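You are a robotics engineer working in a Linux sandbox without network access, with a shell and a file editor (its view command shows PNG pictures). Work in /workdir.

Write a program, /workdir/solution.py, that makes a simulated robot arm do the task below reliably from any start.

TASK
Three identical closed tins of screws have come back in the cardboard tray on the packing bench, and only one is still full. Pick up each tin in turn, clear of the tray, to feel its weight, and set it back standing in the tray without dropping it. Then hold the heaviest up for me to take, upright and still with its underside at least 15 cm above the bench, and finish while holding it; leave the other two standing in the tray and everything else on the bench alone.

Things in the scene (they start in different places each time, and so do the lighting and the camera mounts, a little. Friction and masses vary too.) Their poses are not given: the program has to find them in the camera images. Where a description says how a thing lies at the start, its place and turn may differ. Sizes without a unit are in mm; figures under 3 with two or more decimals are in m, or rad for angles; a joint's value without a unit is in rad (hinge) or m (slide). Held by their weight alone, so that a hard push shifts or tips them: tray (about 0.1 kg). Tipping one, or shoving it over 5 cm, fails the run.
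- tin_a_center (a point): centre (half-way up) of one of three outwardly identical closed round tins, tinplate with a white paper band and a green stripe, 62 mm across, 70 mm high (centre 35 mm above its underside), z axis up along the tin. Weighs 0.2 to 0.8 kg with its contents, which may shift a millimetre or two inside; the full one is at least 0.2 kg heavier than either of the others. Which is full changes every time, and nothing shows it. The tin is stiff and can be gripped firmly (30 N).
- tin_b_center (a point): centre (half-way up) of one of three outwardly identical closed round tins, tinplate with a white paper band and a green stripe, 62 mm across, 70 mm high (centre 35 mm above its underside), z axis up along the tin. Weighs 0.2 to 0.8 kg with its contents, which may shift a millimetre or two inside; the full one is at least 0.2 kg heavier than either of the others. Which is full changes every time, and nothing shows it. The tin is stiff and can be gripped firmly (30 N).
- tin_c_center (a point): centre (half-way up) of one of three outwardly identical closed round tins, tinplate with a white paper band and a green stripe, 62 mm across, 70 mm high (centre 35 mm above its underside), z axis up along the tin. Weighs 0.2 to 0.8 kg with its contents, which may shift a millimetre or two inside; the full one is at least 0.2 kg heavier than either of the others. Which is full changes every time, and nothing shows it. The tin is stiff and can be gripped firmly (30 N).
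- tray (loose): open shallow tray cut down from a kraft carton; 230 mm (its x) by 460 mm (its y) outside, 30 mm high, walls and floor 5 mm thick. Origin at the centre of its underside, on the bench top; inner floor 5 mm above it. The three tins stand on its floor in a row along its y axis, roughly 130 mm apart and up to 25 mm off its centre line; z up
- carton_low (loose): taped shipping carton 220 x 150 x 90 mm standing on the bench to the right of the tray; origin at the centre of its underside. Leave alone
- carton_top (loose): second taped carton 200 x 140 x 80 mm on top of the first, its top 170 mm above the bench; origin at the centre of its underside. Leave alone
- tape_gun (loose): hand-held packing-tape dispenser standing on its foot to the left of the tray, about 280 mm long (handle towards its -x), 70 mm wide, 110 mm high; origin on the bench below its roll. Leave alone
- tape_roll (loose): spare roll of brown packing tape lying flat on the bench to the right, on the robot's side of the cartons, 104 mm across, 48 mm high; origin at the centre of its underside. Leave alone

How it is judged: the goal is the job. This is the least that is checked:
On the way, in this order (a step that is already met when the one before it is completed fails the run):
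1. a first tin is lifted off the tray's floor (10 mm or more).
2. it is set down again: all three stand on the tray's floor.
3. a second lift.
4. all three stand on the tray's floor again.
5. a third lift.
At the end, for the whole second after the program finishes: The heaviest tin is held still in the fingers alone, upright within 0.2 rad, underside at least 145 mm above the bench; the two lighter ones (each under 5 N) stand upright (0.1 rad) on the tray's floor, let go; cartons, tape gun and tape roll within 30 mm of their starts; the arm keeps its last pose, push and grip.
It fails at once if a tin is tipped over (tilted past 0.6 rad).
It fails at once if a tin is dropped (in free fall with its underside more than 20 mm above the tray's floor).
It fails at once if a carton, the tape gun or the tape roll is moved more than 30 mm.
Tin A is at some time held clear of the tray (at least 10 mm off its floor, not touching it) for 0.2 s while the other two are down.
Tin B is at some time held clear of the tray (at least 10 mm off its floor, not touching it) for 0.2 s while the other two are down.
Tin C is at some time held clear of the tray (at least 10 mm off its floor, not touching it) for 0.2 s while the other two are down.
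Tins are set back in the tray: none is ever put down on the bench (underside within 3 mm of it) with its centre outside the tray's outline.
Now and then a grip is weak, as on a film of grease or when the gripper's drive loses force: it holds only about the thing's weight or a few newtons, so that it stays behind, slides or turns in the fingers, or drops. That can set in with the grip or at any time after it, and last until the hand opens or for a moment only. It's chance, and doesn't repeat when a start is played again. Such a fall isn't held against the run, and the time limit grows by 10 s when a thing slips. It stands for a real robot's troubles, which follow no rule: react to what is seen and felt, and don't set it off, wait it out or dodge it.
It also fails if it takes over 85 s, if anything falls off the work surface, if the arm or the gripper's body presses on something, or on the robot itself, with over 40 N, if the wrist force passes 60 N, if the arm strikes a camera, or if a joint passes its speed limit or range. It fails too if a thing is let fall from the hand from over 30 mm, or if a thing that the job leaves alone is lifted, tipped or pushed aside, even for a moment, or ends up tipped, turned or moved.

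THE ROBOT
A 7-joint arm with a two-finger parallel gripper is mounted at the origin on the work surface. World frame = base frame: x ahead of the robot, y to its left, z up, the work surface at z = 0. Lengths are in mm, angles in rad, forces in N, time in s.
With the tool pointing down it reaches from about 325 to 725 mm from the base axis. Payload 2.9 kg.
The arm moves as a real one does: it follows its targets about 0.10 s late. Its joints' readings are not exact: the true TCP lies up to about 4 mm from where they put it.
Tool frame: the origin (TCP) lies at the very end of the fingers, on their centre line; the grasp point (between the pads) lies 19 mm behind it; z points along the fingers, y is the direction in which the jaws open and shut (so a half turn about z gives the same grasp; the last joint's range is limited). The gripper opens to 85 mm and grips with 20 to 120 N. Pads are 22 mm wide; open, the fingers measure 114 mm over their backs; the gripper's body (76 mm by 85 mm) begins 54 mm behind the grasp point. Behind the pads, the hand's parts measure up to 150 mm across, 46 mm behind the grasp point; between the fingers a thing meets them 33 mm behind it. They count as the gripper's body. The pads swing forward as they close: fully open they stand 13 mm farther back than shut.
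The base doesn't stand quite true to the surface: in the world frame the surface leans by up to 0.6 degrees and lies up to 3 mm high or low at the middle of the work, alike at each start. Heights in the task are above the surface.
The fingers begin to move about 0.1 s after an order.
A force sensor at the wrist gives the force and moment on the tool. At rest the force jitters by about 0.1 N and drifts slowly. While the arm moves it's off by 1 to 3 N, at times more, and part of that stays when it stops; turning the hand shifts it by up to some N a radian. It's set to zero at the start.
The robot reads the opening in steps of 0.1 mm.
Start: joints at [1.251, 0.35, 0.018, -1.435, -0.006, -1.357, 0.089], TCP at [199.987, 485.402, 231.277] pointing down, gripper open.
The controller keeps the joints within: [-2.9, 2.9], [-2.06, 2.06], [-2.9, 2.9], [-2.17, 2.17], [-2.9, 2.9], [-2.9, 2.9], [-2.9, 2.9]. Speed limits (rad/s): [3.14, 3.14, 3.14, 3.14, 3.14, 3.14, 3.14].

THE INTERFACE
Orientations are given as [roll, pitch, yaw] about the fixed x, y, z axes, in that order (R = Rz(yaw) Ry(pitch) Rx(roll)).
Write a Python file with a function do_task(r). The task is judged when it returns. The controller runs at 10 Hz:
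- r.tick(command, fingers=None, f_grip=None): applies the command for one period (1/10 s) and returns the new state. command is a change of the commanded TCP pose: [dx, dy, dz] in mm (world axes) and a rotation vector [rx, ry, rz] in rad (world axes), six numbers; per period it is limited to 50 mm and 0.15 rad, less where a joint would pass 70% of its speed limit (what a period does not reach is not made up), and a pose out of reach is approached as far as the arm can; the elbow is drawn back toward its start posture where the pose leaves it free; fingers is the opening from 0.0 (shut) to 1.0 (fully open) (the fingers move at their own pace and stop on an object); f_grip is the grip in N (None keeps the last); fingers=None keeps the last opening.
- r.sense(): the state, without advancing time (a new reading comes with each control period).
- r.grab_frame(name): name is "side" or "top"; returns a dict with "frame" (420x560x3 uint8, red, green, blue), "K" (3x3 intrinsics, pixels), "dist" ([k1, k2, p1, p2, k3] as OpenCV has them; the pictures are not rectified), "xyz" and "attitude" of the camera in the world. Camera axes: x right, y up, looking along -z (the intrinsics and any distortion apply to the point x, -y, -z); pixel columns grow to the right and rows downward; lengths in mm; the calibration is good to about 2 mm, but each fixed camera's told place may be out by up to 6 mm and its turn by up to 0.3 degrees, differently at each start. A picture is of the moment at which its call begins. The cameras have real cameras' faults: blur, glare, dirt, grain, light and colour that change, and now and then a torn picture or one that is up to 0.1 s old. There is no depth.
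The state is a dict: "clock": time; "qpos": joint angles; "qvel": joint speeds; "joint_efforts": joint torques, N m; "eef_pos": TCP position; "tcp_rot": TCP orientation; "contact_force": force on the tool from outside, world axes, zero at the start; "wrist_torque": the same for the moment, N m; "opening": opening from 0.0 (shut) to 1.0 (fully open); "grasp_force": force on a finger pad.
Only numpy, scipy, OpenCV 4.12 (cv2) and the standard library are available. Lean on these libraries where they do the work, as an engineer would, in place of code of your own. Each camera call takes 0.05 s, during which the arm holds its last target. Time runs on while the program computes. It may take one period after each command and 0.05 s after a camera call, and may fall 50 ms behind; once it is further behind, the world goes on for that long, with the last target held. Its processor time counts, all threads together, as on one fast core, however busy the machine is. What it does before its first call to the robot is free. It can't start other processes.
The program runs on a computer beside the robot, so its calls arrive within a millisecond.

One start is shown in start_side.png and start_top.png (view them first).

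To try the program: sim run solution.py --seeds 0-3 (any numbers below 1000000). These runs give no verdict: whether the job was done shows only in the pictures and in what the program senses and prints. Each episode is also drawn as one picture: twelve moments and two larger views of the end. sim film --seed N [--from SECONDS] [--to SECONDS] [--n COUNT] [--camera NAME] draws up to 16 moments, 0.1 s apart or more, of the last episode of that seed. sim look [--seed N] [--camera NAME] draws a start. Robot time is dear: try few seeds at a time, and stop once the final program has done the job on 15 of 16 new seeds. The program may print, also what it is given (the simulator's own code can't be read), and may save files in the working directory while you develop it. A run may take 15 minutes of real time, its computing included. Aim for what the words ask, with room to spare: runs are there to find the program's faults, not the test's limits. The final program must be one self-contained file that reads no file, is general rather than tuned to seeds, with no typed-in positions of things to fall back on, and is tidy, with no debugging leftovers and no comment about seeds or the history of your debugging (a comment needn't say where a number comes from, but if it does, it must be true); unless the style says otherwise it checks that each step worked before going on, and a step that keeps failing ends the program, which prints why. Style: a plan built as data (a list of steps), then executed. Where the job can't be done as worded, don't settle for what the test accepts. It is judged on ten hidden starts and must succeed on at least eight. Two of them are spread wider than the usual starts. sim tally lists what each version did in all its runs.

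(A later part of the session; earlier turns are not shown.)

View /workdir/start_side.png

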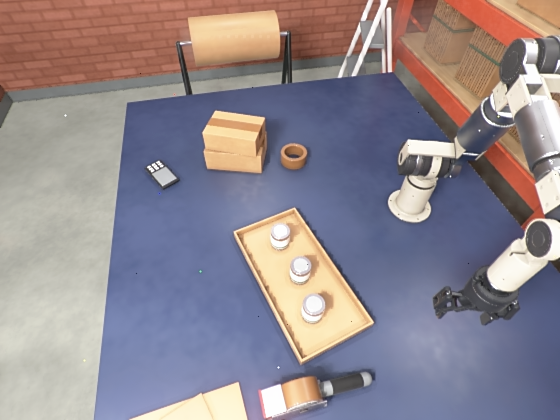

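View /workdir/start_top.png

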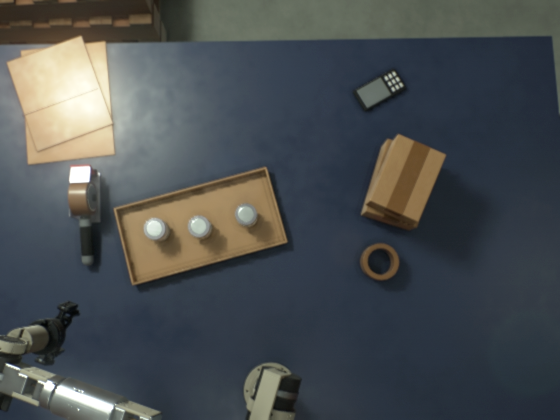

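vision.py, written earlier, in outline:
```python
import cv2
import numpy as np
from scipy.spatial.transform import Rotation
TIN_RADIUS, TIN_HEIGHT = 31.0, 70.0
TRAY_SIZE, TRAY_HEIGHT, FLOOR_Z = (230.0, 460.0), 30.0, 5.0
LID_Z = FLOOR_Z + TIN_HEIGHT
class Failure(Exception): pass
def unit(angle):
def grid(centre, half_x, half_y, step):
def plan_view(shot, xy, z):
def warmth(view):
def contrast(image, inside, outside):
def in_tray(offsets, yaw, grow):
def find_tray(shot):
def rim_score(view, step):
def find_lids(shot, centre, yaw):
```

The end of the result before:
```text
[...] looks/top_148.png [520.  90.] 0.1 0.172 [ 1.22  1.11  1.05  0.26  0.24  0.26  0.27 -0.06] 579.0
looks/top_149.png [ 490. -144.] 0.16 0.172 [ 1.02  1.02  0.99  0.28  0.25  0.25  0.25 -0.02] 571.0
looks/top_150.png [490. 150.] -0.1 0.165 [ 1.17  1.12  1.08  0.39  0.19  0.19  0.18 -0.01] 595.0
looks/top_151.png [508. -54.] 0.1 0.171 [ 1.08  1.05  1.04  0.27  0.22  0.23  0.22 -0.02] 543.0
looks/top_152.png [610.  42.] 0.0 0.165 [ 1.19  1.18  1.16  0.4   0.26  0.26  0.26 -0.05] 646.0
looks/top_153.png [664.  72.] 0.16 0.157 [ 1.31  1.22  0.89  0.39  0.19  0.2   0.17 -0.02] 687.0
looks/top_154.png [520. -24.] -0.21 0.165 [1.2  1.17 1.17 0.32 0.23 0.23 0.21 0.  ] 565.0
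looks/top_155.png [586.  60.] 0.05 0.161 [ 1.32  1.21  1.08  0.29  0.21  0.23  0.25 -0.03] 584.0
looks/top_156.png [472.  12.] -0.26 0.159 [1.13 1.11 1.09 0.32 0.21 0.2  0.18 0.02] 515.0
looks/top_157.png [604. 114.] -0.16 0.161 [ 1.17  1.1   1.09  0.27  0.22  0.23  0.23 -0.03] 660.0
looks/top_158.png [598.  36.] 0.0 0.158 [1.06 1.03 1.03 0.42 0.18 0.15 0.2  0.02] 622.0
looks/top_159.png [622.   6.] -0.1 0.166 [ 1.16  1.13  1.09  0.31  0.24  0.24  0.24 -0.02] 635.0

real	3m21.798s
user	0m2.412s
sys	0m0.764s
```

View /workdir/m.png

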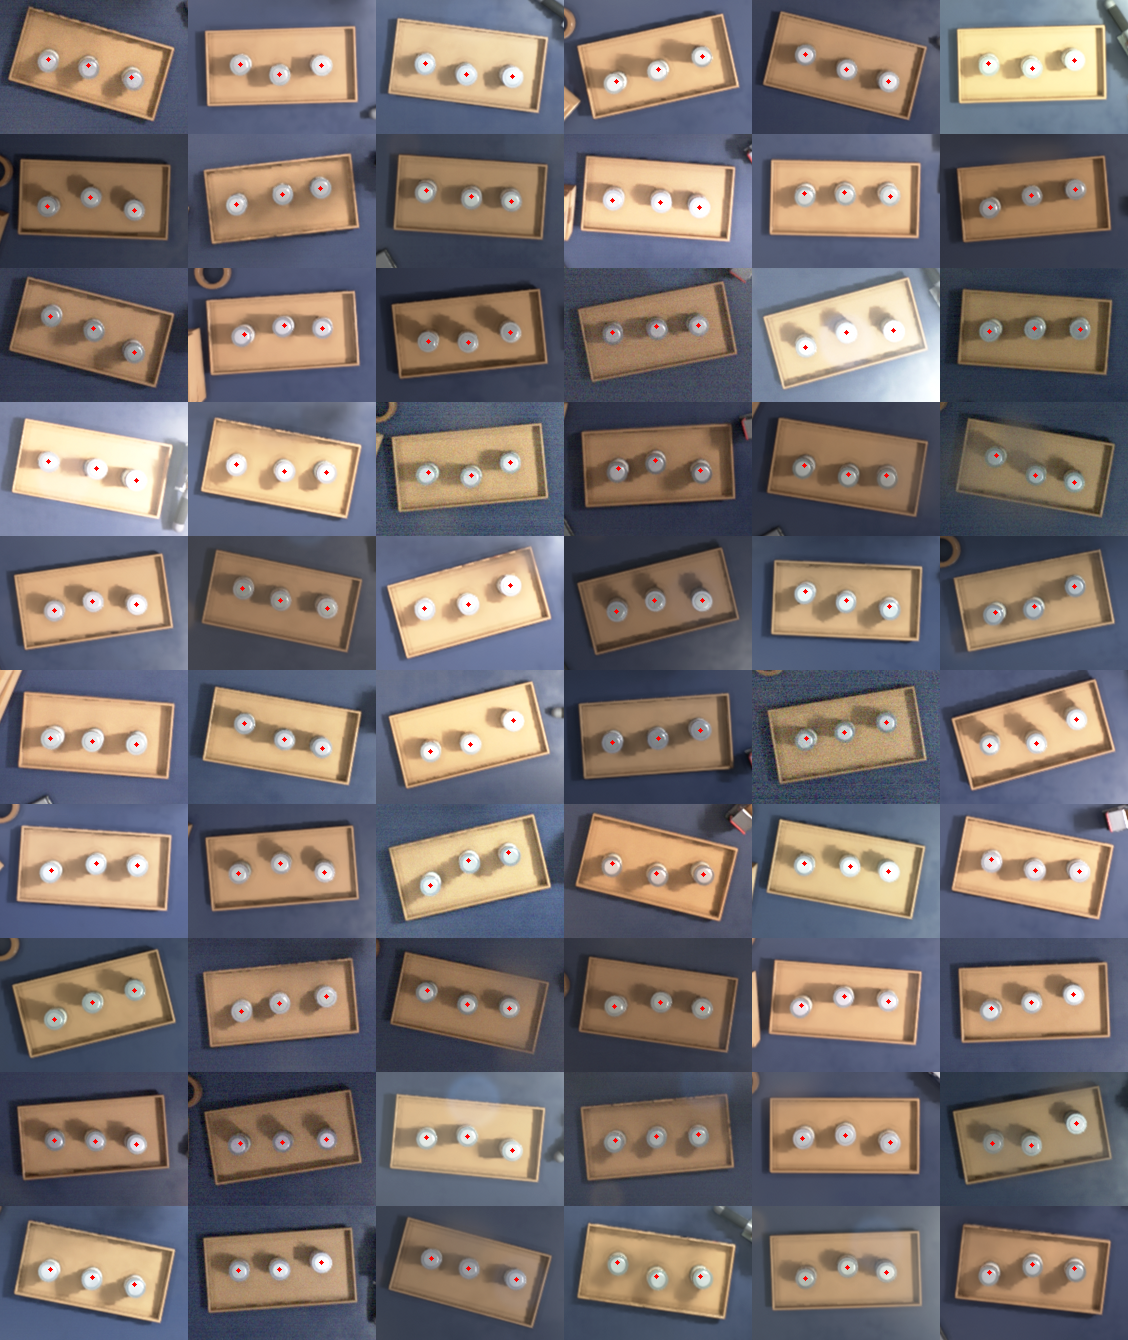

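```bash
cd /workdir; cat >> vision.py <<'E'

def edge_score(view, step, weights):
    view = cv2.GaussianBlur(view, (0, 0), 1.0/step)
    gx = cv2.Sobel(view, cv2.CV_32F, 0, 1) / (8*step)
    gy = cv2.Sobel(view, cv2.CV_32F, 1, 0) / (8*step)
    xx, yy, xy = (gx * gx).sum(2), (gy * gy).sum(2), (gx * gy).sum(2)
    norm = xx + yy + NORM
    offsets = grid((0, 0), 40, 40, step)
    twice = 2 * np.arctan2(offsets[..., 1], offsets[..., 0])
    return (cv2.filter2D((xx - yy) / norm, -1, weights * np.cos(twice)) + cv2.filter2D(2 * xy / norm, -1, weights * np.sin(twice)))
NORM=30
def outline(shot,lid,reach,wb=1.0,wi=0.5):
    shifts = grid((0, 0), reach+40, reach+40, 1.0)
    off=grid((0,0),40,40,1.0); rad=np.linalg.norm(off,axis=2)
    def ring(r):
        k=np.exp(-.5*((rad-r)/1.5)**2); return k/k.sum()
    facing=off@(shot['xyz'][:2]-lid)>0
    s=edge_score(plan_view(shot,shifts+lid,LID_Z),1.,ring(30.5)+wi*ring(RI))+wb*edge_score(plan_view(shot,shifts+lid,FLOOR_Z),1.,ring(31)*facing)
    s[np.linalg.norm(shifts,axis=2)>reach]=-1
    return shifts.reshape(-1,2)[s.argmax()],round(float(s.max()),2)
RI=22
E
cat > v3.py <<'E'
from vision import *
import pickle,glob,time
np.set_printoptions(precision=2,suppress=True,linewidth=200)
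rows=[]
for fn in sorted(glob.glob('data/c_*')):
    d=pickle.load(open(fn,'rb'))
    S={n:dict(d[n][0],frame=np.median([f['frame'] for f in d[n]],0).astype(np.float32)) for n in('top','side')}
    c,yaw,s=find_tray(S['top']); l0,sc=find_lids(S['top'],c,yaw)
    for wb,wi in((1,0),(0,.7),(1,.7)):
        l=np.array([p+outline(S['top'],p,14,wb,wi)[0] for p in l0[:3]])
        q=[outline(S['side'],p,25,wb,wi) for p in l]
        print(wb,wi,(l-l0[:3]).ravel(),q)
    row=[]
    for n,L in(('top',l),('side',l+[a for a,b in q])):
      for p in L:
        v=np.clip(plan_view(S[n],grid(p,50,50,.5),75),0,255).astype(np.uint8)[...,::-1].copy()
        for a in np.arange(0,6.28,.2):
            for R in(62,44): cv2.circle(v,tuple((100+R*unit(a)).round().astype(int)),1,(0,0,255),-1)
        row.append(v)
    rows.append(np.hstack(row));print()
cv2.imwrite('m.png',np.vstack(rows))
E
python3 v3.py
```

View /workdir/m.png

```text
1 0 [0. 0. 9. 0. 1. 1.] [(array([3., 5.]), 0.86), (array([4., 6.]), 0.76), (array([3., 5.]), 0.82)]
0 0.7 [0. 0. 9. 0. 1. 1.] [(array([3., 5.]), 0.98), (array([4., 6.]), 1.0), (array([3., 5.]), 0.93)]
1 0.7 [0. 1. 9. 0. 1. 1.] [(array([3., 4.]), 1.24), (array([4., 6.]), 1.16), (array([3., 5.]), 1.15)]

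1 0 [ 0.  1.  1. -1.  0. -1.] [(array([4., 7.]), 0.9), (array([4., 8.]), 0.86), (array([3., 8.]), 0.8)]
0 0.7 [ 0.  1.  1.  0. -1.  0.] [(array([4., 7.]), 0.98), (array([4., 7.]), 0.99), (array([4., 6.]), 1.0)]
1 0.7 [ 0.  1.  2.  0.  0. -1.] [(array([4., 7.]), 1.25), (array([3., 6.]), 1.26), (array([3., 7.]), 1.2)]

1 0 [ 2. -1.  0.  0.  1.  0.] [(array([1., 4.]), 0.95), (array([1., 3.]), 1.03), (array([-1.,  1.]), 1.0)]
0 0.7 [ 2. -1.  0.  0.  1. -1.] [(array([2., 3.]), 1.04), (array([1., 3.]), 0.85), (array([0., 3.]), 0.78)]
1 0.7 [ 2. -1.  0.  0.  1.  0.] [(array([1., 3.]), 1.29), (array([1., 2.]), 1.12), (array([-1.,  1.]), 1.02)]

1 0 [ 1.  1.  0. -1.  0.  1.] [(array([ 2., -8.]), 0.63), (array([ 3., -8.]), 0.63), (array([ 3., -8.]), 0.71)]
0 0.7 [ 1.  0.  0. -1.  1.  0.] [(array([5., 1.]), 0.5), (array([5., 2.]), 0.55), (array([ 2., -7.]), 0.51)]
1 0.7 [ 1.  0.  0. -1.  1.  0.] [(array([ 2., -7.]), 0.67), (array([ 3., -8.]), 0.7), (array([ 2., -7.]), 0.73)]

1 0 [10.  0.  8. -3.  1.  0.] [(array([ 5., 12.]), 0.76), (array([ 6., 12.]), 0.74), (array([3., 3.]), 0.85)]
0 0.7 [10.  1.  8. -3.  0.  0.] [(array([5., 3.]), 1.01), (array([6., 4.]), 1.0), (array([4., 3.]), 1.04)]
1 0.7 [10.  1.  8. -3.  0.  0.] [(array([5., 3.]), 1.2), (array([5., 3.]), 1.12), (array([4., 3.]), 1.29)]

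1 0 [1. 0. 1. 2. 1. 1.] [(array([4., 2.]), 0.72), (array([1., 1.]), 0.6), (array([2., 3.]), 0.57)]
0 0.7 [1. 0. 0. 1. 1. 1.] [(array([ 4., 12.]), 0.64), (array([ 2., 11.]), 0.48), (array([-2.,  9.]), 0.44)]
1 0.7 [1. 0. 0. 2. 1. 1.] [(array([3., 2.]), 0.84), (array([2., 1.]), 0.61), (array([2., 3.]), 0.57)]
```

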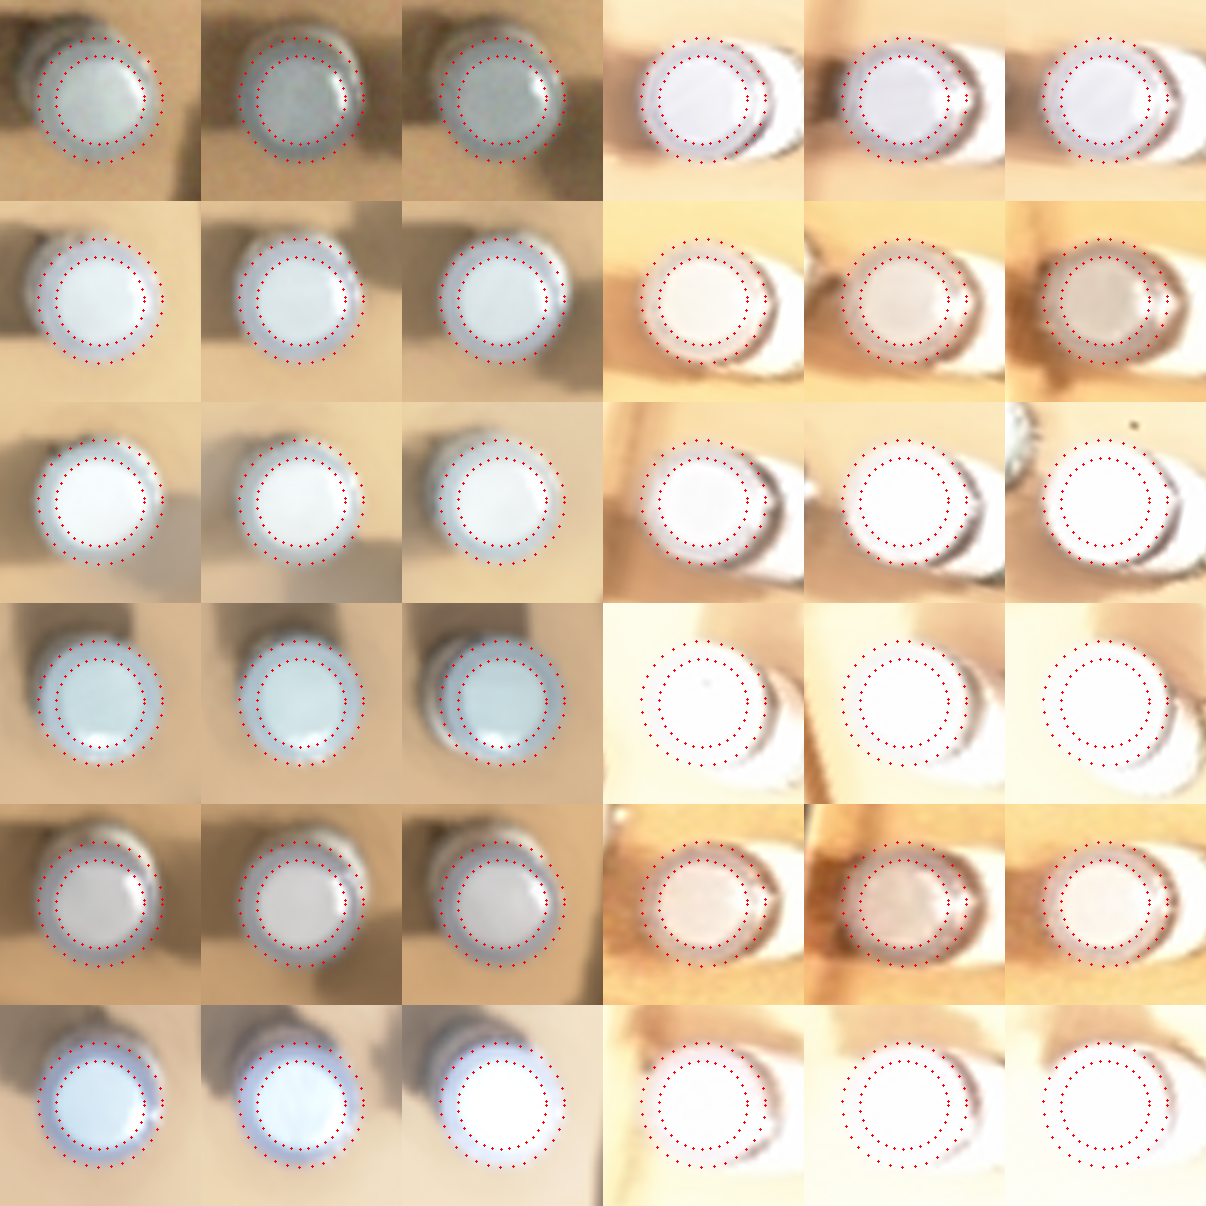

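```bash
cd /workdir; cp vision.py exp.py; cat >> exp.py <<'E'
import pickle
def do_task(r):
    log=[];tag=['']
    def tick(c=(0,)*6,**k):
        s=r.tick(list(c),**k);log.append(dict(s,tag=tag[0]));return s
    def wait(n,t=None,**k):
        if t: tag[0]=t
        for _ in range(n): tick(**k)
    def move(p,yaw,v,t):
        tag[0]=t
        s=r.sense();d=np.r_[np.array(p)-s['eef_pos'],(Rotation.from_euler('xyz',[np.pi,0,yaw])*Rotation.from_euler('xyz',s['tcp_rot']).inv()).as_rotvec()]
        n=int(max(3,np.ceil(1.57*max(np.linalg.norm(d[:3])/v*10,np.linalg.norm(d[3:])/.14))))
        for w in np.diff(.5-.5*np.cos(np.linspace(0,np.pi,n+1))): tick(d*w)
        wait(3);print(t,(r.sense()['eef_pos']-p).round(1),r.sense()['tcp_rot'].round(3),r.sense()['qpos'].round(2),r.sense()['clock'])
    S={}
    for n in('top','side'):
        F=[r.grab_frame(n) for _ in range(3)];S[n]=dict(F[0],frame=np.median([f['frame'] for f in F],0).astype(np.float32))
    c,yaw,s=find_tray(S['top']); l0,sc=find_lids(S['top'],c,yaw)
    l=np.array([p+outline(S['top'],p,14,1,.7)[0] for p in l0[:3]])
    q=np.median([outline(S['side'],p,25,1,.7)[0] for p in l],0)
    l=l+q/2; l=l[np.argsort(-l[:,1])];print(l,q,yaw)
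    for i,p in enumerate(l[:2]):
        Y=yaw+np.pi/2
        if i==0: move([*p,200],Y,350,'over')
        move([*p,100],Y,250,'above'); move([*p,60],Y,60,'dn'); wait(5,'tare_dn')
        move([*p,35],Y,60,'dn');wait(4,'rest')
        tag[0]='creep'
        for w in np.arange(83,58,-1.5): tick(fingers=w/85,f_grip=30)
        wait(6,'grip',fingers=0)
        move([*p,60],Y,60,'lift');wait(8,'weigh')
        tag[0]='lower'
        for k in range(13): tick([0,0,-2,0,0,0])
        wait(5,'down');wait(6,'open',fingers=1)
        move([*p,60],Y,60,'up');wait(6,'tare_up')
        move([*p,100],Y,200,'up')
    pickle.dump(log,open('log.pkl','wb'))
E
sim run exp.py --seeds 0; cat > show.py <<'E'
import pickle,sys,numpy as np
np.set_printoptions(precision=2,suppress=True,linewidth=200,formatter={'float':lambda x:f'{x:7.2f}'})
a,b=map(float,sys.argv[2:4])
for s in pickle.load(open(sys.argv[1],'rb')):
    if a<=s['clock']<=b: print(f"{s['clock']:5.1f} {s['tag'][:9]:9}",s['eef_pos'],s['contact_force'],s['wrist_torque'],f"{s['opening']*85:5.1f} {s['grasp_force']:5.1f}",s['joint_efforts'][[1,3]])
E
python3 show.py log.pkl 5 26
```

```text
seed 0: ran (30.86 s, 0.66 s of it while the program computed)
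  peaks (forces smoothed over 0.04 s; joint_speed as a share of its limit): {'wrist_N': 12.3, 'joint_speed': 0.27}
  printed:
    [[489.5 179. ]
     [442.5  73. ]
     [420.5 -56. ]] [1. 2.] -0.2617993877991494
    over [ 3.4 -0.6  2.7] [-3.14  -0.009  1.304] [ 0.52  0.39 -0.12 -1.46  0.06 -1.29 -0.92] 3.2583
    above [ 0.5 -0.1  0.2] [3.14e+00 3.00e-03 1.31e+00] [ 0.5   0.48 -0.09 -1.62  0.04 -1.04 -0.91] 4.2583
    dn [-0.1 -1.  -0.4] [-3.141  0.     1.307] [ 0.48  0.52 -0.06 -1.67  0.04 -0.95 -0.9 ] 5.6583
    dn [0.3 0.2 1.1] [ 3.140e+00 -1.000e-03  1.309e+00] [ 0.46  0.55 -0.04 -1.7   0.03 -0.89 -0.9 ] 7.1583
    lift [-0.7 -0.4 -0.3] [-3.14e+00  2.00e-03  1.31e+00] [ 0.45  0.51 -0.02 -1.68  0.01 -0.95 -0.89] 10.8583
    up [-0.4  0.  -0.3] [-3.14  -0.     1.308] [ 0.45  0.51 -0.02 -1.68  0.01 -0.95 -0.88] 15.0583
    up [-0.2  0.3  0.1] [-3.142 -0.     1.31 ] [ 0.45  0.46 -0.02 -1.64  0.01 -1.04 -0.88] 16.3583
    above [0.3 1.9 0.2] [ 3.141e+00 -1.000e-03  1.314e+00] [ 0.33  0.33 -0.08 -1.85  0.03 -0.97 -1.08] 17.4583
    dn [-0.1 -2.1 -0.2] [-3.141e+00  1.000e-03  1.304e+00] [ 0.32  0.39 -0.08 -1.89  0.04 -0.87 -1.08] 18.8583
    dn [ 0.1 -0.1  0.1] [3.141 0.    1.309] [ 0.32  0.43 -0.07 -1.91  0.04 -0.8  -1.08] 20.3583
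    lift [-0.3 -0.4 -0.3] [-3.141  0.     1.3  ] [ 0.33  0.39 -0.08 -1.89  0.04 -0.87 -1.07] 24.0583
    up [-0.7  0.5 -0.3] [-3.14  0.    1.31] [ 0.32  0.39 -0.07 -1.89  0.04 -0.87 -1.08] 28.2583
    up [-0.2 -0.1 -0. ] [-3.141 -0.     1.308] [ 0.33  0.32 -0.08 -1.85  0.03 -0.97 -1.07] 29.5583
seed 0 drawn, picture: /workdir/pics/film_7_0.png
1 run
  5.1 dn        [ 489.60  177.92   71.47] [  -0.25   -0.48   -0.54] [   0.00   -0.01    0.00]  85.0   0.0 [ -17.51    5.98]
  5.2 dn        [ 489.51  177.93   66.75] [  -1.31   -0.56   -1.05] [   0.00    0.00    0.00]  85.0   0.0 [ -17.75    5.96]
  5.3 dn        [ 489.45  177.94   63.12] [  -0.16   -0.45    0.07] [  -0.02    0.01    0.01]  85.0   0.0 [ -17.89    5.98]
  5.4 dn        [ 489.42  177.95   60.87] [  -0.40    0.23    0.16] [  -0.00    0.01    0.00]  85.0   0.0 [ -18.04    5.98]
  5.5 dn        [ 489.46  177.98   60.03] [  -0.52   -0.32    0.00] [  -0.01    0.01   -0.00]  85.0   0.0 [ -17.88    5.86]
  5.6 dn        [ 489.50  177.99   59.83] [  -0.12   -0.04    0.19] [  -0.01   -0.01    0.01]  85.0   0.0 [ -18.84    5.75]
  5.7 dn        [ 489.44  177.97   59.65] [  -0.04    0.05   -0.02] [  -0.00   -0.01    0.00]  85.0   0.0 [ -20.02    5.76]
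  5.8 tare_dn   [ 489.38  177.94   59.47] [  -0.15   -0.15   -0.02] [   0.01    0.01    0.00]  85.0   0.0 [ -21.41    5.76]
  5.9 tare_dn   [ 489.32  177.91   59.30] [  -0.19    0.16    0.04] [  -0.00    0.00    0.00]  85.0   0.0 [ -23.11    5.75]
  6.0 tare_dn   [ 489.27  177.88   59.14] [  -0.28    0.19   -0.21] [  -0.01   -0.00   -0.01]  85.0   0.0 [ -24.98    5.74]
  6.1 tare_dn   [ 489.22  177.86   58.99] [  -0.16    0.07    0.02] [  -0.00    0.00   -0.00]  85.0   0.0 [ -27.18    5.72]
  6.2 tare_dn   [ 489.18  177.84   58.85] [  -0.25    0.16   -0.00] [   0.00    0.00   -0.01]  85.0   0.0 [ -29.64    5.74]
  6.3 dn        [ 489.22  177.86   58.63] [  -0.41   -0.03   -0.01] [  -0.01    0.01   -0.01]  85.0   0.0 [ -29.43    5.70]
  6.4 dn        [ 489.54  178.07   58.09] [  -0.20   -0.01   -0.06] [  -0.01   -0.01    0.01]  85.0   0.0 [ -21.89    5.67]
  6.5 dn        [ 490.23  178.52   56.54] [  -0.22   -0.09    0.23] [   0.00   -0.00    0.00]  85.0   0.0 [ -16.09    5.16]
  6.6 dn        [ 490.09  178.72   51.73] [  -1.40   -1.02   -0.13] [  -0.01    0.01    0.00]  85.0   0.0 [ -17.35    5.58]
  6.7 dn        [ 489.91  178.86   46.07] [   0.64    0.18    0.05] [   0.01    0.02   -0.00]  85.0   0.0 [ -17.99    5.62]
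  6.8 dn        [ 489.78  178.98   41.06] [  -0.56   -0.17    0.18] [  -0.00    0.01   -0.00]  85.0   0.0 [ -18.44    5.64]
  6.9 dn        [ 489.71  179.07   37.69] [  -0.37   -0.08    0.09] [   0.00    0.01    0.00]  85.0   0.0 [ -18.78    5.68]
  7.0 dn        [ 489.77  179.13   36.34] [  -0.53    0.06    0.00] [  -0.01    0.01   -0.01]  85.0   0.0 [ -18.53    5.54]
  7.1 dn        [ 489.86  179.17   36.16] [  -0.32    0.09    0.04] [   0.00    0.00    0.01]  85.0   0.0 [ -18.31    5.41]
  7.2 dn        [ 489.84  179.16   36.07] [  -0.34    0.30    0.30] [  -0.00    0.02    0.01]  85.0   0.0 [ -18.75    5.34]
  7.3 rest      [ 489.80  179.15   35.98] [  -0.52    0.10    0.04] [  -0.00    0.00   -0.01]  85.0   0.0 [ -19.17    5.43]
  7.4 rest      [ 489.76  179.14   35.89] [  -0.20   -0.02   -0.05] [  -0.01    0.01   -0.00]  85.0   0.0 [ -19.77    5.39]
  7.5 rest      [ 489.73  179.12   35.81] [  -0.47    0.15    0.17] [  -0.00    0.00    0.01]  85.0   0.0 [ -20.42    5.43]
  7.6 rest      [ 489.70  179.11   35.74] [  -0.10   -0.01    0.00] [  -0.00    0.00   -0.01]  85.0   0.0 [ -21.21    5.44]
  7.7 creep     [ 489.68  179.09   35.66] [  -0.20    0.28   -0.03] [   0.01    0.00    0.00]  85.0   0.0 [ -22.18    5.41]
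  7.8 creep     [ 489.64  179.08   35.60] [  -0.14    0.30   -0.12] [  -0.01   -0.01    0.01]  83.0   0.0 [ -23.20    5.41]
  7.9 creep     [ 489.61  179.06   35.53] [  -0.20    0.04    0.01] [  -0.00   -0.01   -0.00]  81.5   0.0 [ -24.38    5.40]
  8.0 creep     [ 489.58  179.05   35.47] [  -0.20    0.09   -0.01] [  -0.00   -0.00   -0.01]  80.0   0.0 [ -25.66    5.41]
  8.1 creep     [ 489.55  179.03   35.41] [  -0.02    0.16   -0.18] [  -0.01    0.00    0.01]  78.5   0.0 [ -27.04    5.40]
  8.2 creep     [ 489.52  179.02   35.35] [  -0.13    0.11    0.03] [  -0.00    0.00    0.00]  77.1   0.0 [ -28.55    5.38]
  8.3 creep     [ 489.50  179.01   35.29] [   0.20    0.15    0.16] [   0.00   -0.01    0.00]  75.5   0.0 [ -30.10    5.39]
  8.4 creep     [ 489.47  178.99   35.24] [  -0.21   -0.12    0.10] [  -0.01    0.01    0.01]  74.0   0.0 [ -31.74    5.43]
  8.5 creep     [ 489.45  178.98   35.18] [  -0.41    0.10    0.26] [  -0.01    0.02    0.01]  72.4   0.0 [ -33.48    5.37]
  8.6 creep     [ 489.62  179.06   35.14] [   0.02    0.21    0.25] [   0.00   -0.01    0.00]  71.0   0.0 [ -35.39    5.42]
  8.7 creep     [ 489.58  179.04   35.08] [  -0.24   -0.00   -0.19] [  -0.01    0.00    0.01]  69.6   0.0 [ -37.30    5.38]
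  8.8 creep     [ 489.56  179.03   35.04] [  -0.05    0.27    0.14] [   0.00    0.01    0.01]  68.0   0.0 [ -39.32    5.42]
  8.9 creep     [ 489.52  179.04   34.99] [  -0.25    0.04   -0.08] [  -0.01    0.03    0.00]  66.5   0.0 [ -40.59    5.38]
  9.0 creep     [ 489.60  179.22   35.35] [  -0.40   -0.21   -0.26] [  -0.00    0.05   -0.00]  64.9   0.1 [ -39.93    5.26]
  9.1 creep     [ 489.71  179.34   35.67] [  -0.79   -0.02   -0.42] [  -0.01    0.06    0.01]  63.5   0.2 [ -40.08    5.13]
  9.2 creep     [ 489.88  179.31   35.90] [  -0.15    0.32   -0.46] [   0.06    0.06    0.02]  62.1   6.7 [ -40.16    4.90]
  9.3 creep     [ 490.27  179.30   36.15] [  -0.26   -0.01    1.20] [   0.06    0.08   -0.01]  61.5  33.2 [ -39.62    4.87]
  9.4 grip      [ 490.26  179.28   36.14] [  -0.12    0.46    1.03] [   0.07    0.08   -0.01]  61.5  33.2 [ -39.76    4.58]
  9.5 grip      [ 490.26  179.33   36.14] [  -0.14    0.28    1.49] [   0.08    0.09   -0.03]  61.5  33.2 [ -40.01    4.29]
  9.6 grip      [ 490.25  179.36   36.13] [   0.07    0.52    1.77] [   0.08    0.10   -0.02]  61.5  33.2 [ -40.28    4.47]
  9.7 grip      [ 490.22  179.36   36.15] [   0.17    0.12    1.44] [   0.08    0.02   -0.01]  61.5  33.3 [ -38.78    4.83]
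  9.8 grip      [ 490.22  179.37   36.15] [   0.06    0.19    1.62] [   0.09    0.04   -0.00]  61.5  33.3 [ -38.79    4.85]
  9.9 grip      [ 490.22  179.38   36.14] [  -0.38    0.34    1.72] [   0.09    0.08   -0.02]  61.5  33.3 [ -38.65    4.77]
 10.0 lift      [ 490.21  179.38   36.17] [   0.07    0.09   -0.11] [   0.08    0.01   -0.01]  61.5  33.1 [ -39.90    5.38]
 10.1 lift      [ 489.39  179.00   36.65] [   0.01    0.82   -3.06] [  -0.01    0.01    0.01]  61.5  33.2 [ -42.82    7.96]
 10.2 lift      [ 487.76  178.15   39.22] [  -0.42    0.80   -3.53] [   0.02    0.01    0.01]  61.5  33.2 [ -41.99   13.15]
 10.3 lift      [ 485.81  177.24   43.33] [  -1.45    0.24   -3.80] [   0.00    0.00    0.00]  61.5  33.2 [ -42.04   16.20]
 10.4 lift      [ 486.87  177.70   49.34] [  -0.17   -0.67   -2.89] [   0.02   -0.02   -0.00]  61.5  33.3 [ -40.57   15.56]
 10.5 lift      [ 487.87  178.20   54.65] [  -0.11    0.25   -3.05] [   0.02   -0.02    0.00]  61.5  33.3 [ -40.04   15.59]
 10.6 lift      [ 488.38  178.45   58.10] [  -0.23    0.07   -2.36] [   0.01   -0.00    0.00]  61.5  33.3 [ -39.76   15.65]
 10.7 lift      [ 488.60  178.56   59.47] [   0.20   -0.41   -2.49] [  -0.01   -0.00    0.00]  61.5  33.3 [ -40.09   15.82]
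 10.8 lift      [ 488.68  178.61   59.64] [  -0.40   -0.27   -2.73] [   0.02    0.01   -0.00]  61.5  33.3 [ -40.53   16.01]
 10.9 lift      [ 488.79  178.65   59.69] [  -0.22   -0.07   -2.66] [   0.01   -0.01    0.01]  61.5  33.3 [ -40.64   15.98]
 11.0 weigh     [ 488.86  178.67   59.72] [  -0.22   -0.00   -2.92] [   0.00    0.01    0.00]  61.5  33.3 [ -40.87   16.02]
 11.1 weigh     [ 488.90  178.69   59.72] [  -0.13   -0.26   -2.85] [   0.00    0.00   -0.01]  61.5  33.3 [ -41.16   16.02]
 11.2 weigh     [ 488.92  178.70   59.72] [  -0.55    0.02   -2.74] [   0.00    0.01    0.00]  61.5  33.3 [ -41.51   16.01]
 11.3 weigh     [ 488.94  178.71   59.71] [  -0.42   -0.22   -2.78] [  -0.00    0.01   -0.00]  61.5  33.3 [ -41.93   15.97]
 11.4 weigh     [ 488.95  178.72   59.77] [  -0.71   -0.05   -2.95] [   0.00    0.03   -0.01]  61.5  33.3 [ -40.98   15.89]
 11.5 weigh     [ 489.06  178.81   60.03] [   0.02   -0.08   -2.81] [   0.01    0.00   -0.01]  61.5  33.3 [ -40.60   15.86]
 11.6 weigh     [ 489.06  178.85   60.05] [  -0.41   -0.09   -2.65] [   0.02    0.00    0.01]  61.5  33.3 [ -40.56   15.75]
 11.7 weigh     [ 489.06  178.89   60.04] [  -0.31   -0.04   -2.63] [   0.00    0.00   -0.00]  61.5  33.3 [ -40.46   15.62]
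 11.8 lower     [ 489.18  178.74   60.07] [  -0.25    0.00   -2.69] [  -0.00   -0.01    0.02]  61.5  33.3 [ -35.51   14.29]
 11.9 lower     [ 489.81  179.03   60.04] [  -0.67   -0.22   -2.49] [   0.01    0.00    0.00]  61.5  33.3 [ -26.64   11.56]
 12.0 lower     [ 491.38  179.80   60.02] [   0.17   -0.12   -2.81] [   0.01    0.03    0.00]  61.5  33.3 [ -17.94    8.10]
 12.1 lower     [ 492.21  180.20   58.25] [   0.16    0.61   -2.89] [   0.02   -0.03    0.01]  61.5  33.3 [ -18.21    6.14]
 12.2 lower     [ 491.04  179.65   54.71] [  -0.23    0.28   -3.30] [   0.00    0.02    0.01]  61.5  33.3 [ -18.95    6.53]
 12.3 lower     [ 490.24  179.25   51.48] [  -0.39    0.84   -2.72] [   0.01    0.02   -0.00]  61.5  33.3 [ -18.99    6.47]
 12.4 lower     [ 489.76  179.02   48.72] [   0.01    0.46   -3.13] [   0.01    0.01   -0.00]  61.5  33.3 [ -19.03    6.38]
 12.5 lower     [ 489.49  178.89   46.28] [  -0.81    0.42   -2.56] [   0.01    0.02   -0.00]  61.5  33.3 [ -19.05    6.35]
 12.6 lower     [ 489.33  178.81   44.05] [  -0.28    0.61   -2.70] [   0.01   -0.00    0.01]  61.5  33.3 [ -19.04    6.28]
 12.7 lower     [ 489.24  178.77   41.92] [  -0.02    0.01   -2.31] [  -0.01   -0.01   -0.01]  61.5  33.3 [ -19.12    6.28]
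 12.8 lower     [ 489.20  178.74   39.86] [  -0.49    0.07   -2.36] [   0.01    0.01    0.00]  61.5  33.3 [ -19.13    6.22]
 12.9 lower     [ 489.17  178.72   37.83] [  -0.51   -0.06   -2.91] [   0.01    0.01   -0.01]  61.5  33.3 [ -19.19    6.16]
 13.0 lower     [ 489.17  178.65   36.04] [  -2.13   -0.32    5.43] [   0.01    0.41    0.01]  61.5  34.0 [ -18.47    5.21]
 13.1 down      [ 489.48  178.72   35.97] [  -3.34   -0.91   12.23] [  -0.08    0.80   -0.00]  61.5  34.7 [ -13.69    4.15]
 13.2 down      [ 489.71  178.79   35.97] [  -2.55   -0.87   12.12] [  -0.07    0.79    0.01]  61.5  34.8 [ -13.98    4.06]
 13.3 down      [ 489.75  178.80   35.97] [  -2.76   -0.97   12.13] [  -0.10    0.84    0.01]  61.5  34.9 [ -14.13    4.06]
 13.4 down      [ 489.75  178.80   35.97] [  -3.04   -0.73   12.09] [  -0.08    0.84    0.00]  61.5  34.9 [ -14.12    4.06]
 13.5 down      [ 489.75  178.80   35.97] [  -2.99   -0.88   11.97] [  -0.09    0.83   -0.00]  61.5  34.9 [ -14.17    4.06]
 13.6 open      [ 489.75  178.80   35.97] [  -3.06   -1.05   12.20] [  -0.08    0.84    0.00]  61.5  34.9 [ -14.17    4.06]
 13.7 open      [ 489.69  178.82   34.50] [  -0.20   -0.50    0.14] [  -0.01    0.01   -0.01]  74.0   0.0 [ -17.83    5.35]
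 13.8 open      [ 489.43  178.77   34.15] [  -0.21   -0.01    0.00] [  -0.00   -0.00    0.01]  84.7   0.0 [ -18.13    5.36]
 13.9 open      [ 489.31  178.78   33.98] [  -0.51   -0.10   -0.08] [  -0.01   -0.00    0.01]  85.0   0.0 [ -18.21    5.40]
 14.0 open      [ 489.25  178.83   33.91] [  -0.68    0.07    0.46] [  -0.01    0.01   -0.00]  85.0   0.0 [ -18.13    5.36]
 14.1 open      [ 489.23  178.80   33.89] [  -0.33    0.22    0.15] [  -0.00   -0.00    0.00]  85.0   0.0 [ -18.08    5.41]
 14.2 up        [ 489.22  178.78   33.89] [  -0.19    0.06    0.11] [  -0.00    0.00    0.01]  85.0   0.0 [ -21.56    5.95]
 14.3 up        [ 489.00  178.69   33.91] [   0.03    0.05   -0.22] [   0.00   -0.01    0.01]  85.0   0.0 [ -33.80    8.45]
 14.4 up        [ 486.57  177.59   34.66] [  -0.53   -0.24   -0.77] [  -0.01    0.02    0.00]  85.0   0.0 [ -42.51   13.60]
 14.5 up        [ 485.82  177.31   39.82] [  -0.39   -0.24   -0.63] [  -0.01   -0.00    0.00]  85.0   0.0 [ -40.57   15.11]
 14.6 up        [ 487.31  178.10   47.22] [   0.02   -0.14   -0.00] [   0.00    0.00   -0.00]  85.0   0.0 [ -38.96   14.59]
 14.7 up        [ 488.27  178.62   53.50] [  -0.83    0.00   -0.07] [   0.01    0.00    0.01]  85.0   0.0 [ -38.33   14.62]
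 14.8 up        [ 488.81  178.91   57.64] [  -0.29    0.04    0.26] [  -0.00   -0.01   -0.00]  85.0   0.0 [ -37.92   14.64]
 14.9 up        [ 488.99  179.00   59.34] [  -0.53   -0.20   -0.13] [  -0.01   -0.00    0.00]  85.0   0.0 [ -38.31   14.89]
 15.0 up        [ 489.01  179.00   59.63] [  -0.30    0.11   -0.03] [  -0.02   -0.01   -0.00]  85.0   0.0 [ -38.88   15.05]
 15.1 up        [ 489.06  179.04   59.72] [  -0.27    0.34   -0.11] [  -0.01    0.01   -0.00]  85.0   0.0 [ -38.93   15.08]
 15.2 tare_up   [ 489.14  179.03   59.80] [  -0.70    0.30   -0.24] [  -0.00    0.02   -0.00]  85.0   0.0 [ -38.93   15.07]
 15.3 tare_up   [ 489.30  178.88   59.91] [  -0.44   -0.07   -0.02] [  -0.01    0.01    0.01]  85.0   0.0 [ -38.89   15.06]
 15.4 tare_up   [ 489.33  178.86   59.95] [  -0.20   -0.27   -0.07] [  -0.00    0.00    0.01]  85.0   0.0 [ -38.90   15.06]
 15.5 tare_up   [ 489.35  178.86   59.98] [  -0.10   -0.00    0.23] [  -0.01    0.01    0.00]  85.0   0.0 [ -38.90   15.05]
 15.6 tare_up   [ 489.35  178.88   59.99] [  -0.45   -0.43    0.08] [  -0.02    0.01   -0.00]  85.0   0.0 [ -38.93   15.02]
 15.7 tare_up   [ 489.34  178.90   60.00] [  -0.09   -0.12   -0.35] [  -0.02   -0.01    0.01]  85.0   0.0 [ -38.91   15.02]
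 15.8 up        [ 488.91  178.72   60.91] [   0.36    0.01   -0.81] [  -0.01    0.01   -0.01]  85.0   0.0 [ -41.38   16.00]
 15.9 up        [ 488.89  178.58   67.53] [   0.05    0.49   -1.58] [   0.02    0.01    0.00]  85.0   0.0 [ -42.13   16.34]
 16.0 up        [ 489.60  178.78   80.94] [   0.05    0.58   -0.74] [  -0.00    0.01    0.01]  85.0   0.0 [ -38.43   15.48]
 16.1 up        [ 490.28  179.19   93.92] [   0.77   -0.41    0.96] [   0.01   -0.02    0.00]  85.0   0.0 [ -34.57   14.45]
 16.2 up        [ 489.98  179.57   99.68] [  -0.19    0.10    0.46] [  -0.01   -0.00    0.00]  85.0   0.0 [ -35.23   14.89]
 16.3 up        [ 489.35  179.55  100.06] [  -0.24    0.11   -0.24] [  -0.02    0.01    0.01]  85.0   0.0 [ -36.53   15.61]
 16.4 up        [ 489.32  179.30  100.06] [  -0.24   -0.01   -0.03] [  -0.01    0.00    0.01]  85.0   0.0 [ -35.88   15.60]
 16.5 above     [ 489.49  178.89  100.29] [  -0.73   -0.16   -0.26] [   0.01    0.02    0.01]  85.0   0.0 [ -39.65    9.52]
 16.6 above     [ 489.54  176.22  101.74] [   0.14    0.92   -0.12] [   0.09   -0.06    0.00]  85.0   0.0 [ -38.42    4.98]
 16.7 above     [ 483.84  163.63  101.26] [  -0.55    0.92    0.40] [   0.05    0.00   -0.00]  85.0   0.0 [ -38.07    5.90]
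 16.8 above     [ 476.55  145.46  101.31] [  -0.66    1.12    0.25] [   0.04   -0.01    0.00]  85.0   0.0 [ -36.31    5.81]
 16.9 above     [ 468.02  125.33  101.51] [   0.65   -0.71    0.40] [   0.00   -0.00   -0.00]  85.0   0.0 [ -34.46    5.91]
 17.0 above     [ 459.05  105.05  101.69] [  -0.63   -0.92   -0.12] [  -0.01    0.01    0.00]  85.0   0.0 [ -32.66    6.02]
 17.1 above     [ 451.35   86.83  101.73] [   0.08   -1.44    0.76] [  -0.00    0.01    0.00]  85.0   0.0 [ -31.19    6.08]
 17.2 above     [ 446.58   72.04  101.45] [  -1.16    0.04    0.81] [  -0.08    0.05   -0.00]  85.0   0.0 [ -30.47    6.62]
 17.3 above     [ 444.15   67.89  101.08] [  -0.42   -1.16    0.16] [  -0.08    0.01   -0.01]  85.0   0.0 [ -30.50    6.28]
 17.4 above     [ 443.43   73.67  100.27] [  -0.55    0.32   -1.09] [   0.06   -0.01   -0.00]  85.0   0.0 [ -31.17    6.43]
 17.5 above     [ 442.79   74.93  100.18] [  -0.40   -0.51   -0.57] [  -0.06    0.01   -0.00]  85.0   0.0 [ -30.70    6.16]
 17.6 dn        [ 442.86   71.64   99.98] [  -0.92    0.42   -0.87] [  -0.02    0.02    0.00]  85.0   0.0 [ -28.83    5.83]
 17.7 dn        [ 442.95   72.72   99.49] [  -0.70    0.75   -0.05] [   0.00    0.01   -0.00]  85.0   0.0 [ -21.64    5.85]
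 17.8 dn        [ 443.01   74.54   98.52] [  -0.92    0.01    0.27] [  -0.01    0.02    0.01]  85.0   0.0 [ -10.74    5.66]
 17.9 dn        [ 443.01   75.01   94.93] [   0.05    0.95   -0.19] [   0.01    0.00    0.01]  85.0   0.0 [ -11.63    5.56]
 18.0 dn        [ 442.92   73.14   89.41] [  -0.83    1.20    0.90] [   0.01   -0.00    0.01]  85.0   0.0 [ -12.14    5.60]
 18.1 dn        [ 442.73   72.29   83.29] [  -0.52    0.11   -0.09] [   0.00    0.01   -0.01]  85.0   0.0 [ -12.57    5.59]
 18.2 dn        [ 442.60   71.77   77.20] [  -0.64   -0.24   -0.54] [  -0.01    0.00   -0.00]  85.0   0.0 [ -12.83    5.53]
 18.3 dn        [ 442.51   71.33   71.55] [  -0.48   -0.25   -0.15] [  -0.00    0.01    0.00]  85.0   0.0 [ -13.14    5.51]
 18.4 dn        [ 442.43   71.04   66.73] [  -0.29   -0.04    0.84] [  -0.01    0.02   -0.00]  85.0   0.0 [ -13.39    5.41]
 18.5 dn        [ 442.38   70.86   63.05] [  -0.49   -0.08    0.01] [  -0.00    0.01    0.00]  85.0   0.0 [ -13.59    5.41]
 18.6 dn        [ 442.36   70.77   60.78] [  -0.94    0.08    0.51] [  -0.01   -0.00    0.00]  85.0   0.0 [ -13.72    5.38]
 18.7 dn        [ 442.40   70.78   59.92] [  -0.13    0.14   -0.48] [  -0.00    0.01   -0.00]  85.0   0.0 [ -13.60    5.31]
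 18.8 dn        [ 442.46   70.83   59.82] [  -0.47    0.23    0.04] [   0.01    0.02    0.00]  85.0   0.0 [ -13.38    5.19]
 18.9 dn        [ 442.44   70.87   59.79] [  -0.35    0.35    0.10] [   0.00   -0.00   -0.00]  85.0   0.0 [ -13.49    5.22]
 19.0 tare_dn   [ 442.42   70.90   59.77] [  -0.36    0.01    0.10] [   0.01    0.00    0.00]  85.0   0.0 [ -13.58    5.20]
 19.1 tare_dn   [ 442.40   70.92   59.74] [  -0.49   -0.04    0.22] [   0.01   -0.00   -0.00]  85.0   0.0 [ -13.66    5.18]
 19.2 tare_dn   [ 442.38   70.93   59.72] [  -0.37    0.07    0.04] [  -0.01   -0.00    0.01]  85.0   0.0 [ -13.74    5.19]
 19.3 tare_dn   [ 442.36   70.94   59.71] [  -0.40    0.17   -0.08] [   0.01   -0.00    0.00]  85.0   0.0 [ -13.88    5.21]
 19.4 tare_dn   [ 442.35   70.96   59.69] [  -0.59    0.05   -0.42] [   0.00    0.00   -0.00]  85.0   0.0 [ -14.01    5.20]
 19.5 dn        [ 442.38   70.99   59.58] [  -0.61    0.16    0.27] [  -0.00    0.01    0.01]  85.0   0.0 [ -12.63    5.16]
 19.6 dn        [ 442.55   71.12   58.10] [   0.14   -0.13    0.31] [  -0.01   -0.02   -0.01]  85.0   0.0 [ -12.67    4.98]
 19.7 dn        [ 442.56   71.29   54.65] [  -0.63    0.75    0.32] [   0.01   -0.00   -0.01]  85.0   0.0 [ -12.91    4.94]
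 19.8 dn        [ 442.56   71.53   49.79] [  -0.59   -0.13    0.11] [   0.00    0.00    0.00]  85.0   0.0 [ -13.33    4.96]
 19.9 dn        [ 442.53   71.89   44.46] [  -0.65   -0.42   -0.41] [   0.00    0.00    0.01]  85.0   0.0 [ -13.80    4.94]
 20.0 dn        [ 442.42   72.41   39.69] [  -0.37   -0.16    0.48] [   0.00    0.02    0.00]  85.0   0.0 [ -14.30    4.96]
 20.1 dn        [ 442.40   72.69   36.50] [  -0.12    0.01   -0.55] [   0.01    0.01   -0.01]  85.0   0.0 [ -14.63    4.98]
 20.2 dn        [ 442.49   72.80   35.25] [  -0.13    0.03   -0.04] [   0.00   -0.00   -0.01]  85.0   0.0 [ -14.42    4.86]
 20.3 dn        [ 442.60   72.84   35.11] [  -0.13    0.28    0.15] [   0.00   -0.00   -0.01]  85.0   0.0 [ -14.11    4.77]
 20.4 dn        [ 442.62   72.87   35.11] [  -0.39    0.32    0.06] [  -0.00    0.01    0.02]  85.0   0.0 [ -14.12    4.74]
 20.5 rest      [ 442.62   72.88   35.11] [  -0.24    0.09    0.02] [   0.00   -0.00   -0.00]  85.0   0.0 [ -14.03    4.76]
 20.6 rest      [ 442.61   72.89   35.11] [  -0.20    0.03    0.07] [  -0.01    0.00   -0.00]  85.0   0.0 [ -13.88    4.79]
 20.7 rest      [ 442.61   72.90   35.10] [  -0.32    0.11   -0.13] [  -0.00   -0.00    0.00]  85.0   0.0 [ -13.76    4.82]
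 20.8 rest      [ 442.60   72.91   35.10] [   0.08    0.03    0.00] [   0.00    0.01    0.01]  85.0   0.0 [ -13.60    4.82]
 20.9 creep     [ 442.60   72.92   35.10] [  -0.14   -0.06    0.14] [  -0.01   -0.00   -0.00]  85.0   0.0 [ -13.45    4.81]
 21.0 creep     [ 442.61   72.92   35.11] [  -0.11    0.09    0.11] [   0.00   -0.01    0.01]  83.0   0.0 [ -13.27    4.84]
 21.1 creep     [ 442.61   72.92   35.11] [  -0.23   -0.05    0.13] [   0.01   -0.00   -0.00]  81.5   0.0 [ -13.03    4.86]
 21.2 creep     [ 442.61   72.92   35.11] [  -0.21   -0.05   -0.06] [  -0.01    0.00   -0.00]  80.0   0.0 [ -12.86    4.95]
 21.3 creep     [ 442.60   72.92   35.11] [  -0.15   -0.04    0.08] [   0.01   -0.01   -0.00]  78.5   0.0 [ -12.66    4.94]
 21.4 creep     [ 442.50   72.90   34.92] [  -0.38    0.13    0.23] [  -0.00    0.02    0.01]  77.1   0.0 [ -14.27    5.03]
 21.5 creep     [ 442.50   72.89   34.84] [  -0.20    0.41   -0.12] [   0.01    0.00    0.00]  75.5   0.0 [ -14.16    5.10]
 21.6 creep     [ 442.48   72.89   34.81] [  -0.29    0.23    0.16] [   0.00   -0.01    0.00]  74.0   0.0 [ -14.09    5.14]
 21.7 creep     [ 442.48   72.88   34.80] [  -0.25    0.26   -0.01] [  -0.00    0.00   -0.01]  72.4   0.0 [ -14.10    5.23]
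 21.8 creep     [ 442.48   72.90   34.80] [  -0.14   -0.04    0.34] [  -0.03    0.00    0.00]  71.0   0.0 [ -14.38    5.30]
 21.9 creep     [ 442.40   73.10   34.78] [  -0.08   -0.26    0.26] [  -0.01    0.01    0.00]  69.6   0.0 [ -14.79    5.36]
 22.0 creep     [ 442.37   73.31   34.77] [   0.09    0.42    0.16] [  -0.01    0.00    0.01]  68.0   0.0 [ -15.17    5.48]
 22.1 creep     [ 442.33   73.34   34.79] [  -0.32    0.20    0.28] [  -0.00    0.01   -0.01]  66.5   0.0 [ -15.53    5.56]
 22.2 creep     [ 442.35   73.15   34.82] [  -0.37    0.25    0.01] [   0.01    0.00   -0.00]  64.9   0.0 [ -15.86    5.60]
 22.3 creep     [ 442.21   73.48   34.82] [  -1.62   -0.01    1.34] [  -0.01    0.22   -0.00]  63.5   0.4 [ -16.18    5.77]
 22.4 creep     [ 442.26   73.48   34.84] [  -0.86    0.44    2.52] [   0.03    0.18   -0.01]  62.1   3.0 [ -16.47    5.90]
 22.5 creep     [ 442.47   73.45   35.09] [  -0.72    1.03    7.92] [   0.17    0.40    0.01]  61.3  33.0 [ -16.45    5.90]
 22.6 grip      [ 442.47   73.44   35.10] [  -0.65    0.89    7.24] [   0.26    0.40   -0.00]  61.3  32.9 [ -16.44    5.89]
 22.7 grip      [ 442.47   73.44   35.09] [  -0.83    0.95    7.85] [   0.22    0.43    0.02]  61.3  33.1 [ -16.41    5.91]
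 22.8 grip      [ 442.47   73.45   35.09] [  -1.14    1.06    8.26] [   0.23    0.48   -0.01]  61.3  33.1 [ -16.37    5.92]
 22.9 grip      [ 442.48   73.44   35.09] [  -0.58    1.15    8.23] [   0.23    0.50   -0.01]  61.3  33.1 [ -16.41    5.92]
 23.0 grip      [ 442.48   73.44   35.09] [  -1.15    1.24    8.31] [   0.21    0.50   -0.01]  61.3  33.1 [ -16.40    5.95]
 23.1 grip      [ 442.47   73.45   35.09] [  -0.96    0.90    8.43] [   0.23    0.50    0.01]  61.3  33.1 [ -16.37    5.96]
 23.2 lift      [ 442.48   73.45   35.09] [  -1.05    1.03    8.60] [   0.22    0.49   -0.00]  61.3  33.1 [ -19.92    6.60]
 23.3 lift      [ 442.44   73.36   35.11] [   0.61    1.43    6.70] [   0.30    0.14    0.01]  61.3  32.8 [ -31.68    8.89]
 23.4 lift      [ 440.24   72.69   35.50] [  -0.28    0.50   -8.21] [   0.03    0.02   -0.00]  61.3  34.3 [ -40.79   14.04]
 23.5 lift      [ 437.15   71.68   39.88] [  -1.25   -0.49   -7.21] [  -0.02    0.10   -0.00]  61.3  34.3 [ -38.88   17.34]
 23.6 lift      [ 439.77   72.42   47.27] [   0.81    0.33   -6.57] [   0.03   -0.03   -0.00]  61.3  34.3 [ -36.32   15.79]
 23.7 lift      [ 441.04   72.92   53.43] [  -0.96   -0.06   -6.85] [   0.01   -0.01    0.01]  61.3  34.3 [ -35.71   16.03]
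 23.8 lift      [ 441.57   73.10   57.43] [  -0.42    0.81   -6.21] [   0.08    0.03    0.01]  61.3  34.3 [ -35.36   16.14]
 23.9 lift      [ 442.00   72.80   59.21] [  -0.09    0.09   -6.63] [   0.01   -0.01    0.02]  61.3  34.3 [ -35.72   16.32]
 24.0 lift      [ 442.09   72.67   59.57] [   0.11    0.32   -6.88] [   0.03    0.01    0.01]  61.3  34.3 [ -36.32   16.58]
 24.1 lift      [ 442.22   72.57   59.70] [  -0.37    0.11   -7.18] [   0.02    0.02    0.01]  61.3  34.3 [ -36.36   16.57]
 24.2 weigh     [ 442.35   72.49   59.82] [  -0.29    0.07   -6.64] [   0.02    0.02    0.00]  61.3  34.3 [ -36.35   16.59]
 24.3 weigh     [ 442.43   72.44   59.90] [  -0.04   -0.01   -7.09] [   0.02    0.01   -0.01]  61.3  34.3 [ -36.37   16.56]
 24.4 weigh     [ 442.47   72.41   59.95] [  -0.32    0.09   -6.99] [   0.02    0.01    0.01]  61.3  34.3 [ -36.37   16.58]
 24.5 weigh     [ 442.50   72.38   59.99] [  -0.29   -0.19   -6.91] [   0.00    0.00   -0.00]  61.3  34.3 [ -36.39   16.58]
 24.6 weigh     [ 442.52   72.35   60.01] [  -0.29    0.04   -6.88] [   0.02    0.00   -0.01]  61.3  34.3 [ -36.36   16.56]
 24.7 weigh     [ 442.53   72.33   60.03] [  -0.19    0.32   -6.92] [   0.03    0.02    0.00]  61.3  34.3 [ -36.38   16.55]
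 24.8 weigh     [ 442.55   72.31   60.05] [  -0.55    0.20   -6.86] [   0.01    0.03   -0.01]  61.3  34.3 [ -36.37   16.48]
 24.9 weigh     [ 442.56   72.30   60.07] [   0.02    0.14   -6.81] [   0.02    0.01   -0.00]  61.3  34.3 [ -36.40   16.47]
 25.0 lower     [ 442.58   72.16   60.06] [  -0.55    0.01   -6.89] [  -0.01    0.01    0.00]  61.3  34.3 [ -30.78   15.12]
 25.1 lower     [ 442.82   72.39   59.97] [  -0.77   -0.14   -7.02] [  -0.01    0.10   -0.00]  61.3  34.3 [ -20.60   12.43]
 25.2 lower     [ 445.04   72.98   59.76] [  -0.07   -0.52   -5.87] [   0.02   -0.03    0.00]  61.3  34.3 [ -14.49    8.87]
 25.3 lower     [ 445.94   73.17   57.64] [   0.28   -0.46   -6.20] [   0.02   -0.03   -0.00]  61.3  34.3 [ -15.42    6.39]
 25.4 lower     [ 444.84   72.78   54.34] [  -0.68    0.01   -6.50] [   0.01    0.01    0.00]  61.3  34.3 [ -16.02    6.88]
 25.5 lower     [ 443.84   72.38   51.28] [  -0.80    0.32   -6.94] [   0.02    0.04    0.01]  61.3  34.3 [ -16.12    6.82]
 25.6 lower     [ 443.44   72.20   48.70] [  -0.34    0.22   -7.02] [   0.02    0.02    0.01]  61.3  34.3 [ -16.15    6.72]
 25.7 lower     [ 443.17   72.05   46.36] [  -0.57    0.47   -6.81] [   0.02   -0.00   -0.01]  61.3  34.3 [ -16.19    6.67]
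 25.8 lower     [ 443.04   71.94   44.18] [  -0.40    0.40   -5.92] [   0.02    0.02    0.01]  61.3  34.3 [ -16.21    6.61]
 25.9 lower     [ 442.91   72.03   42.07] [  -0.29    0.19   -6.44] [   0.02    0.02    0.01]  61.3  34.3 [ -16.26    6.53]
 26.0 lower     [ 442.75   72.25   39.97] [  -0.39   -0.26   -6.23] [   0.01    0.02   -0.01]  61.3  34.3 [ -16.31    6.55]
```

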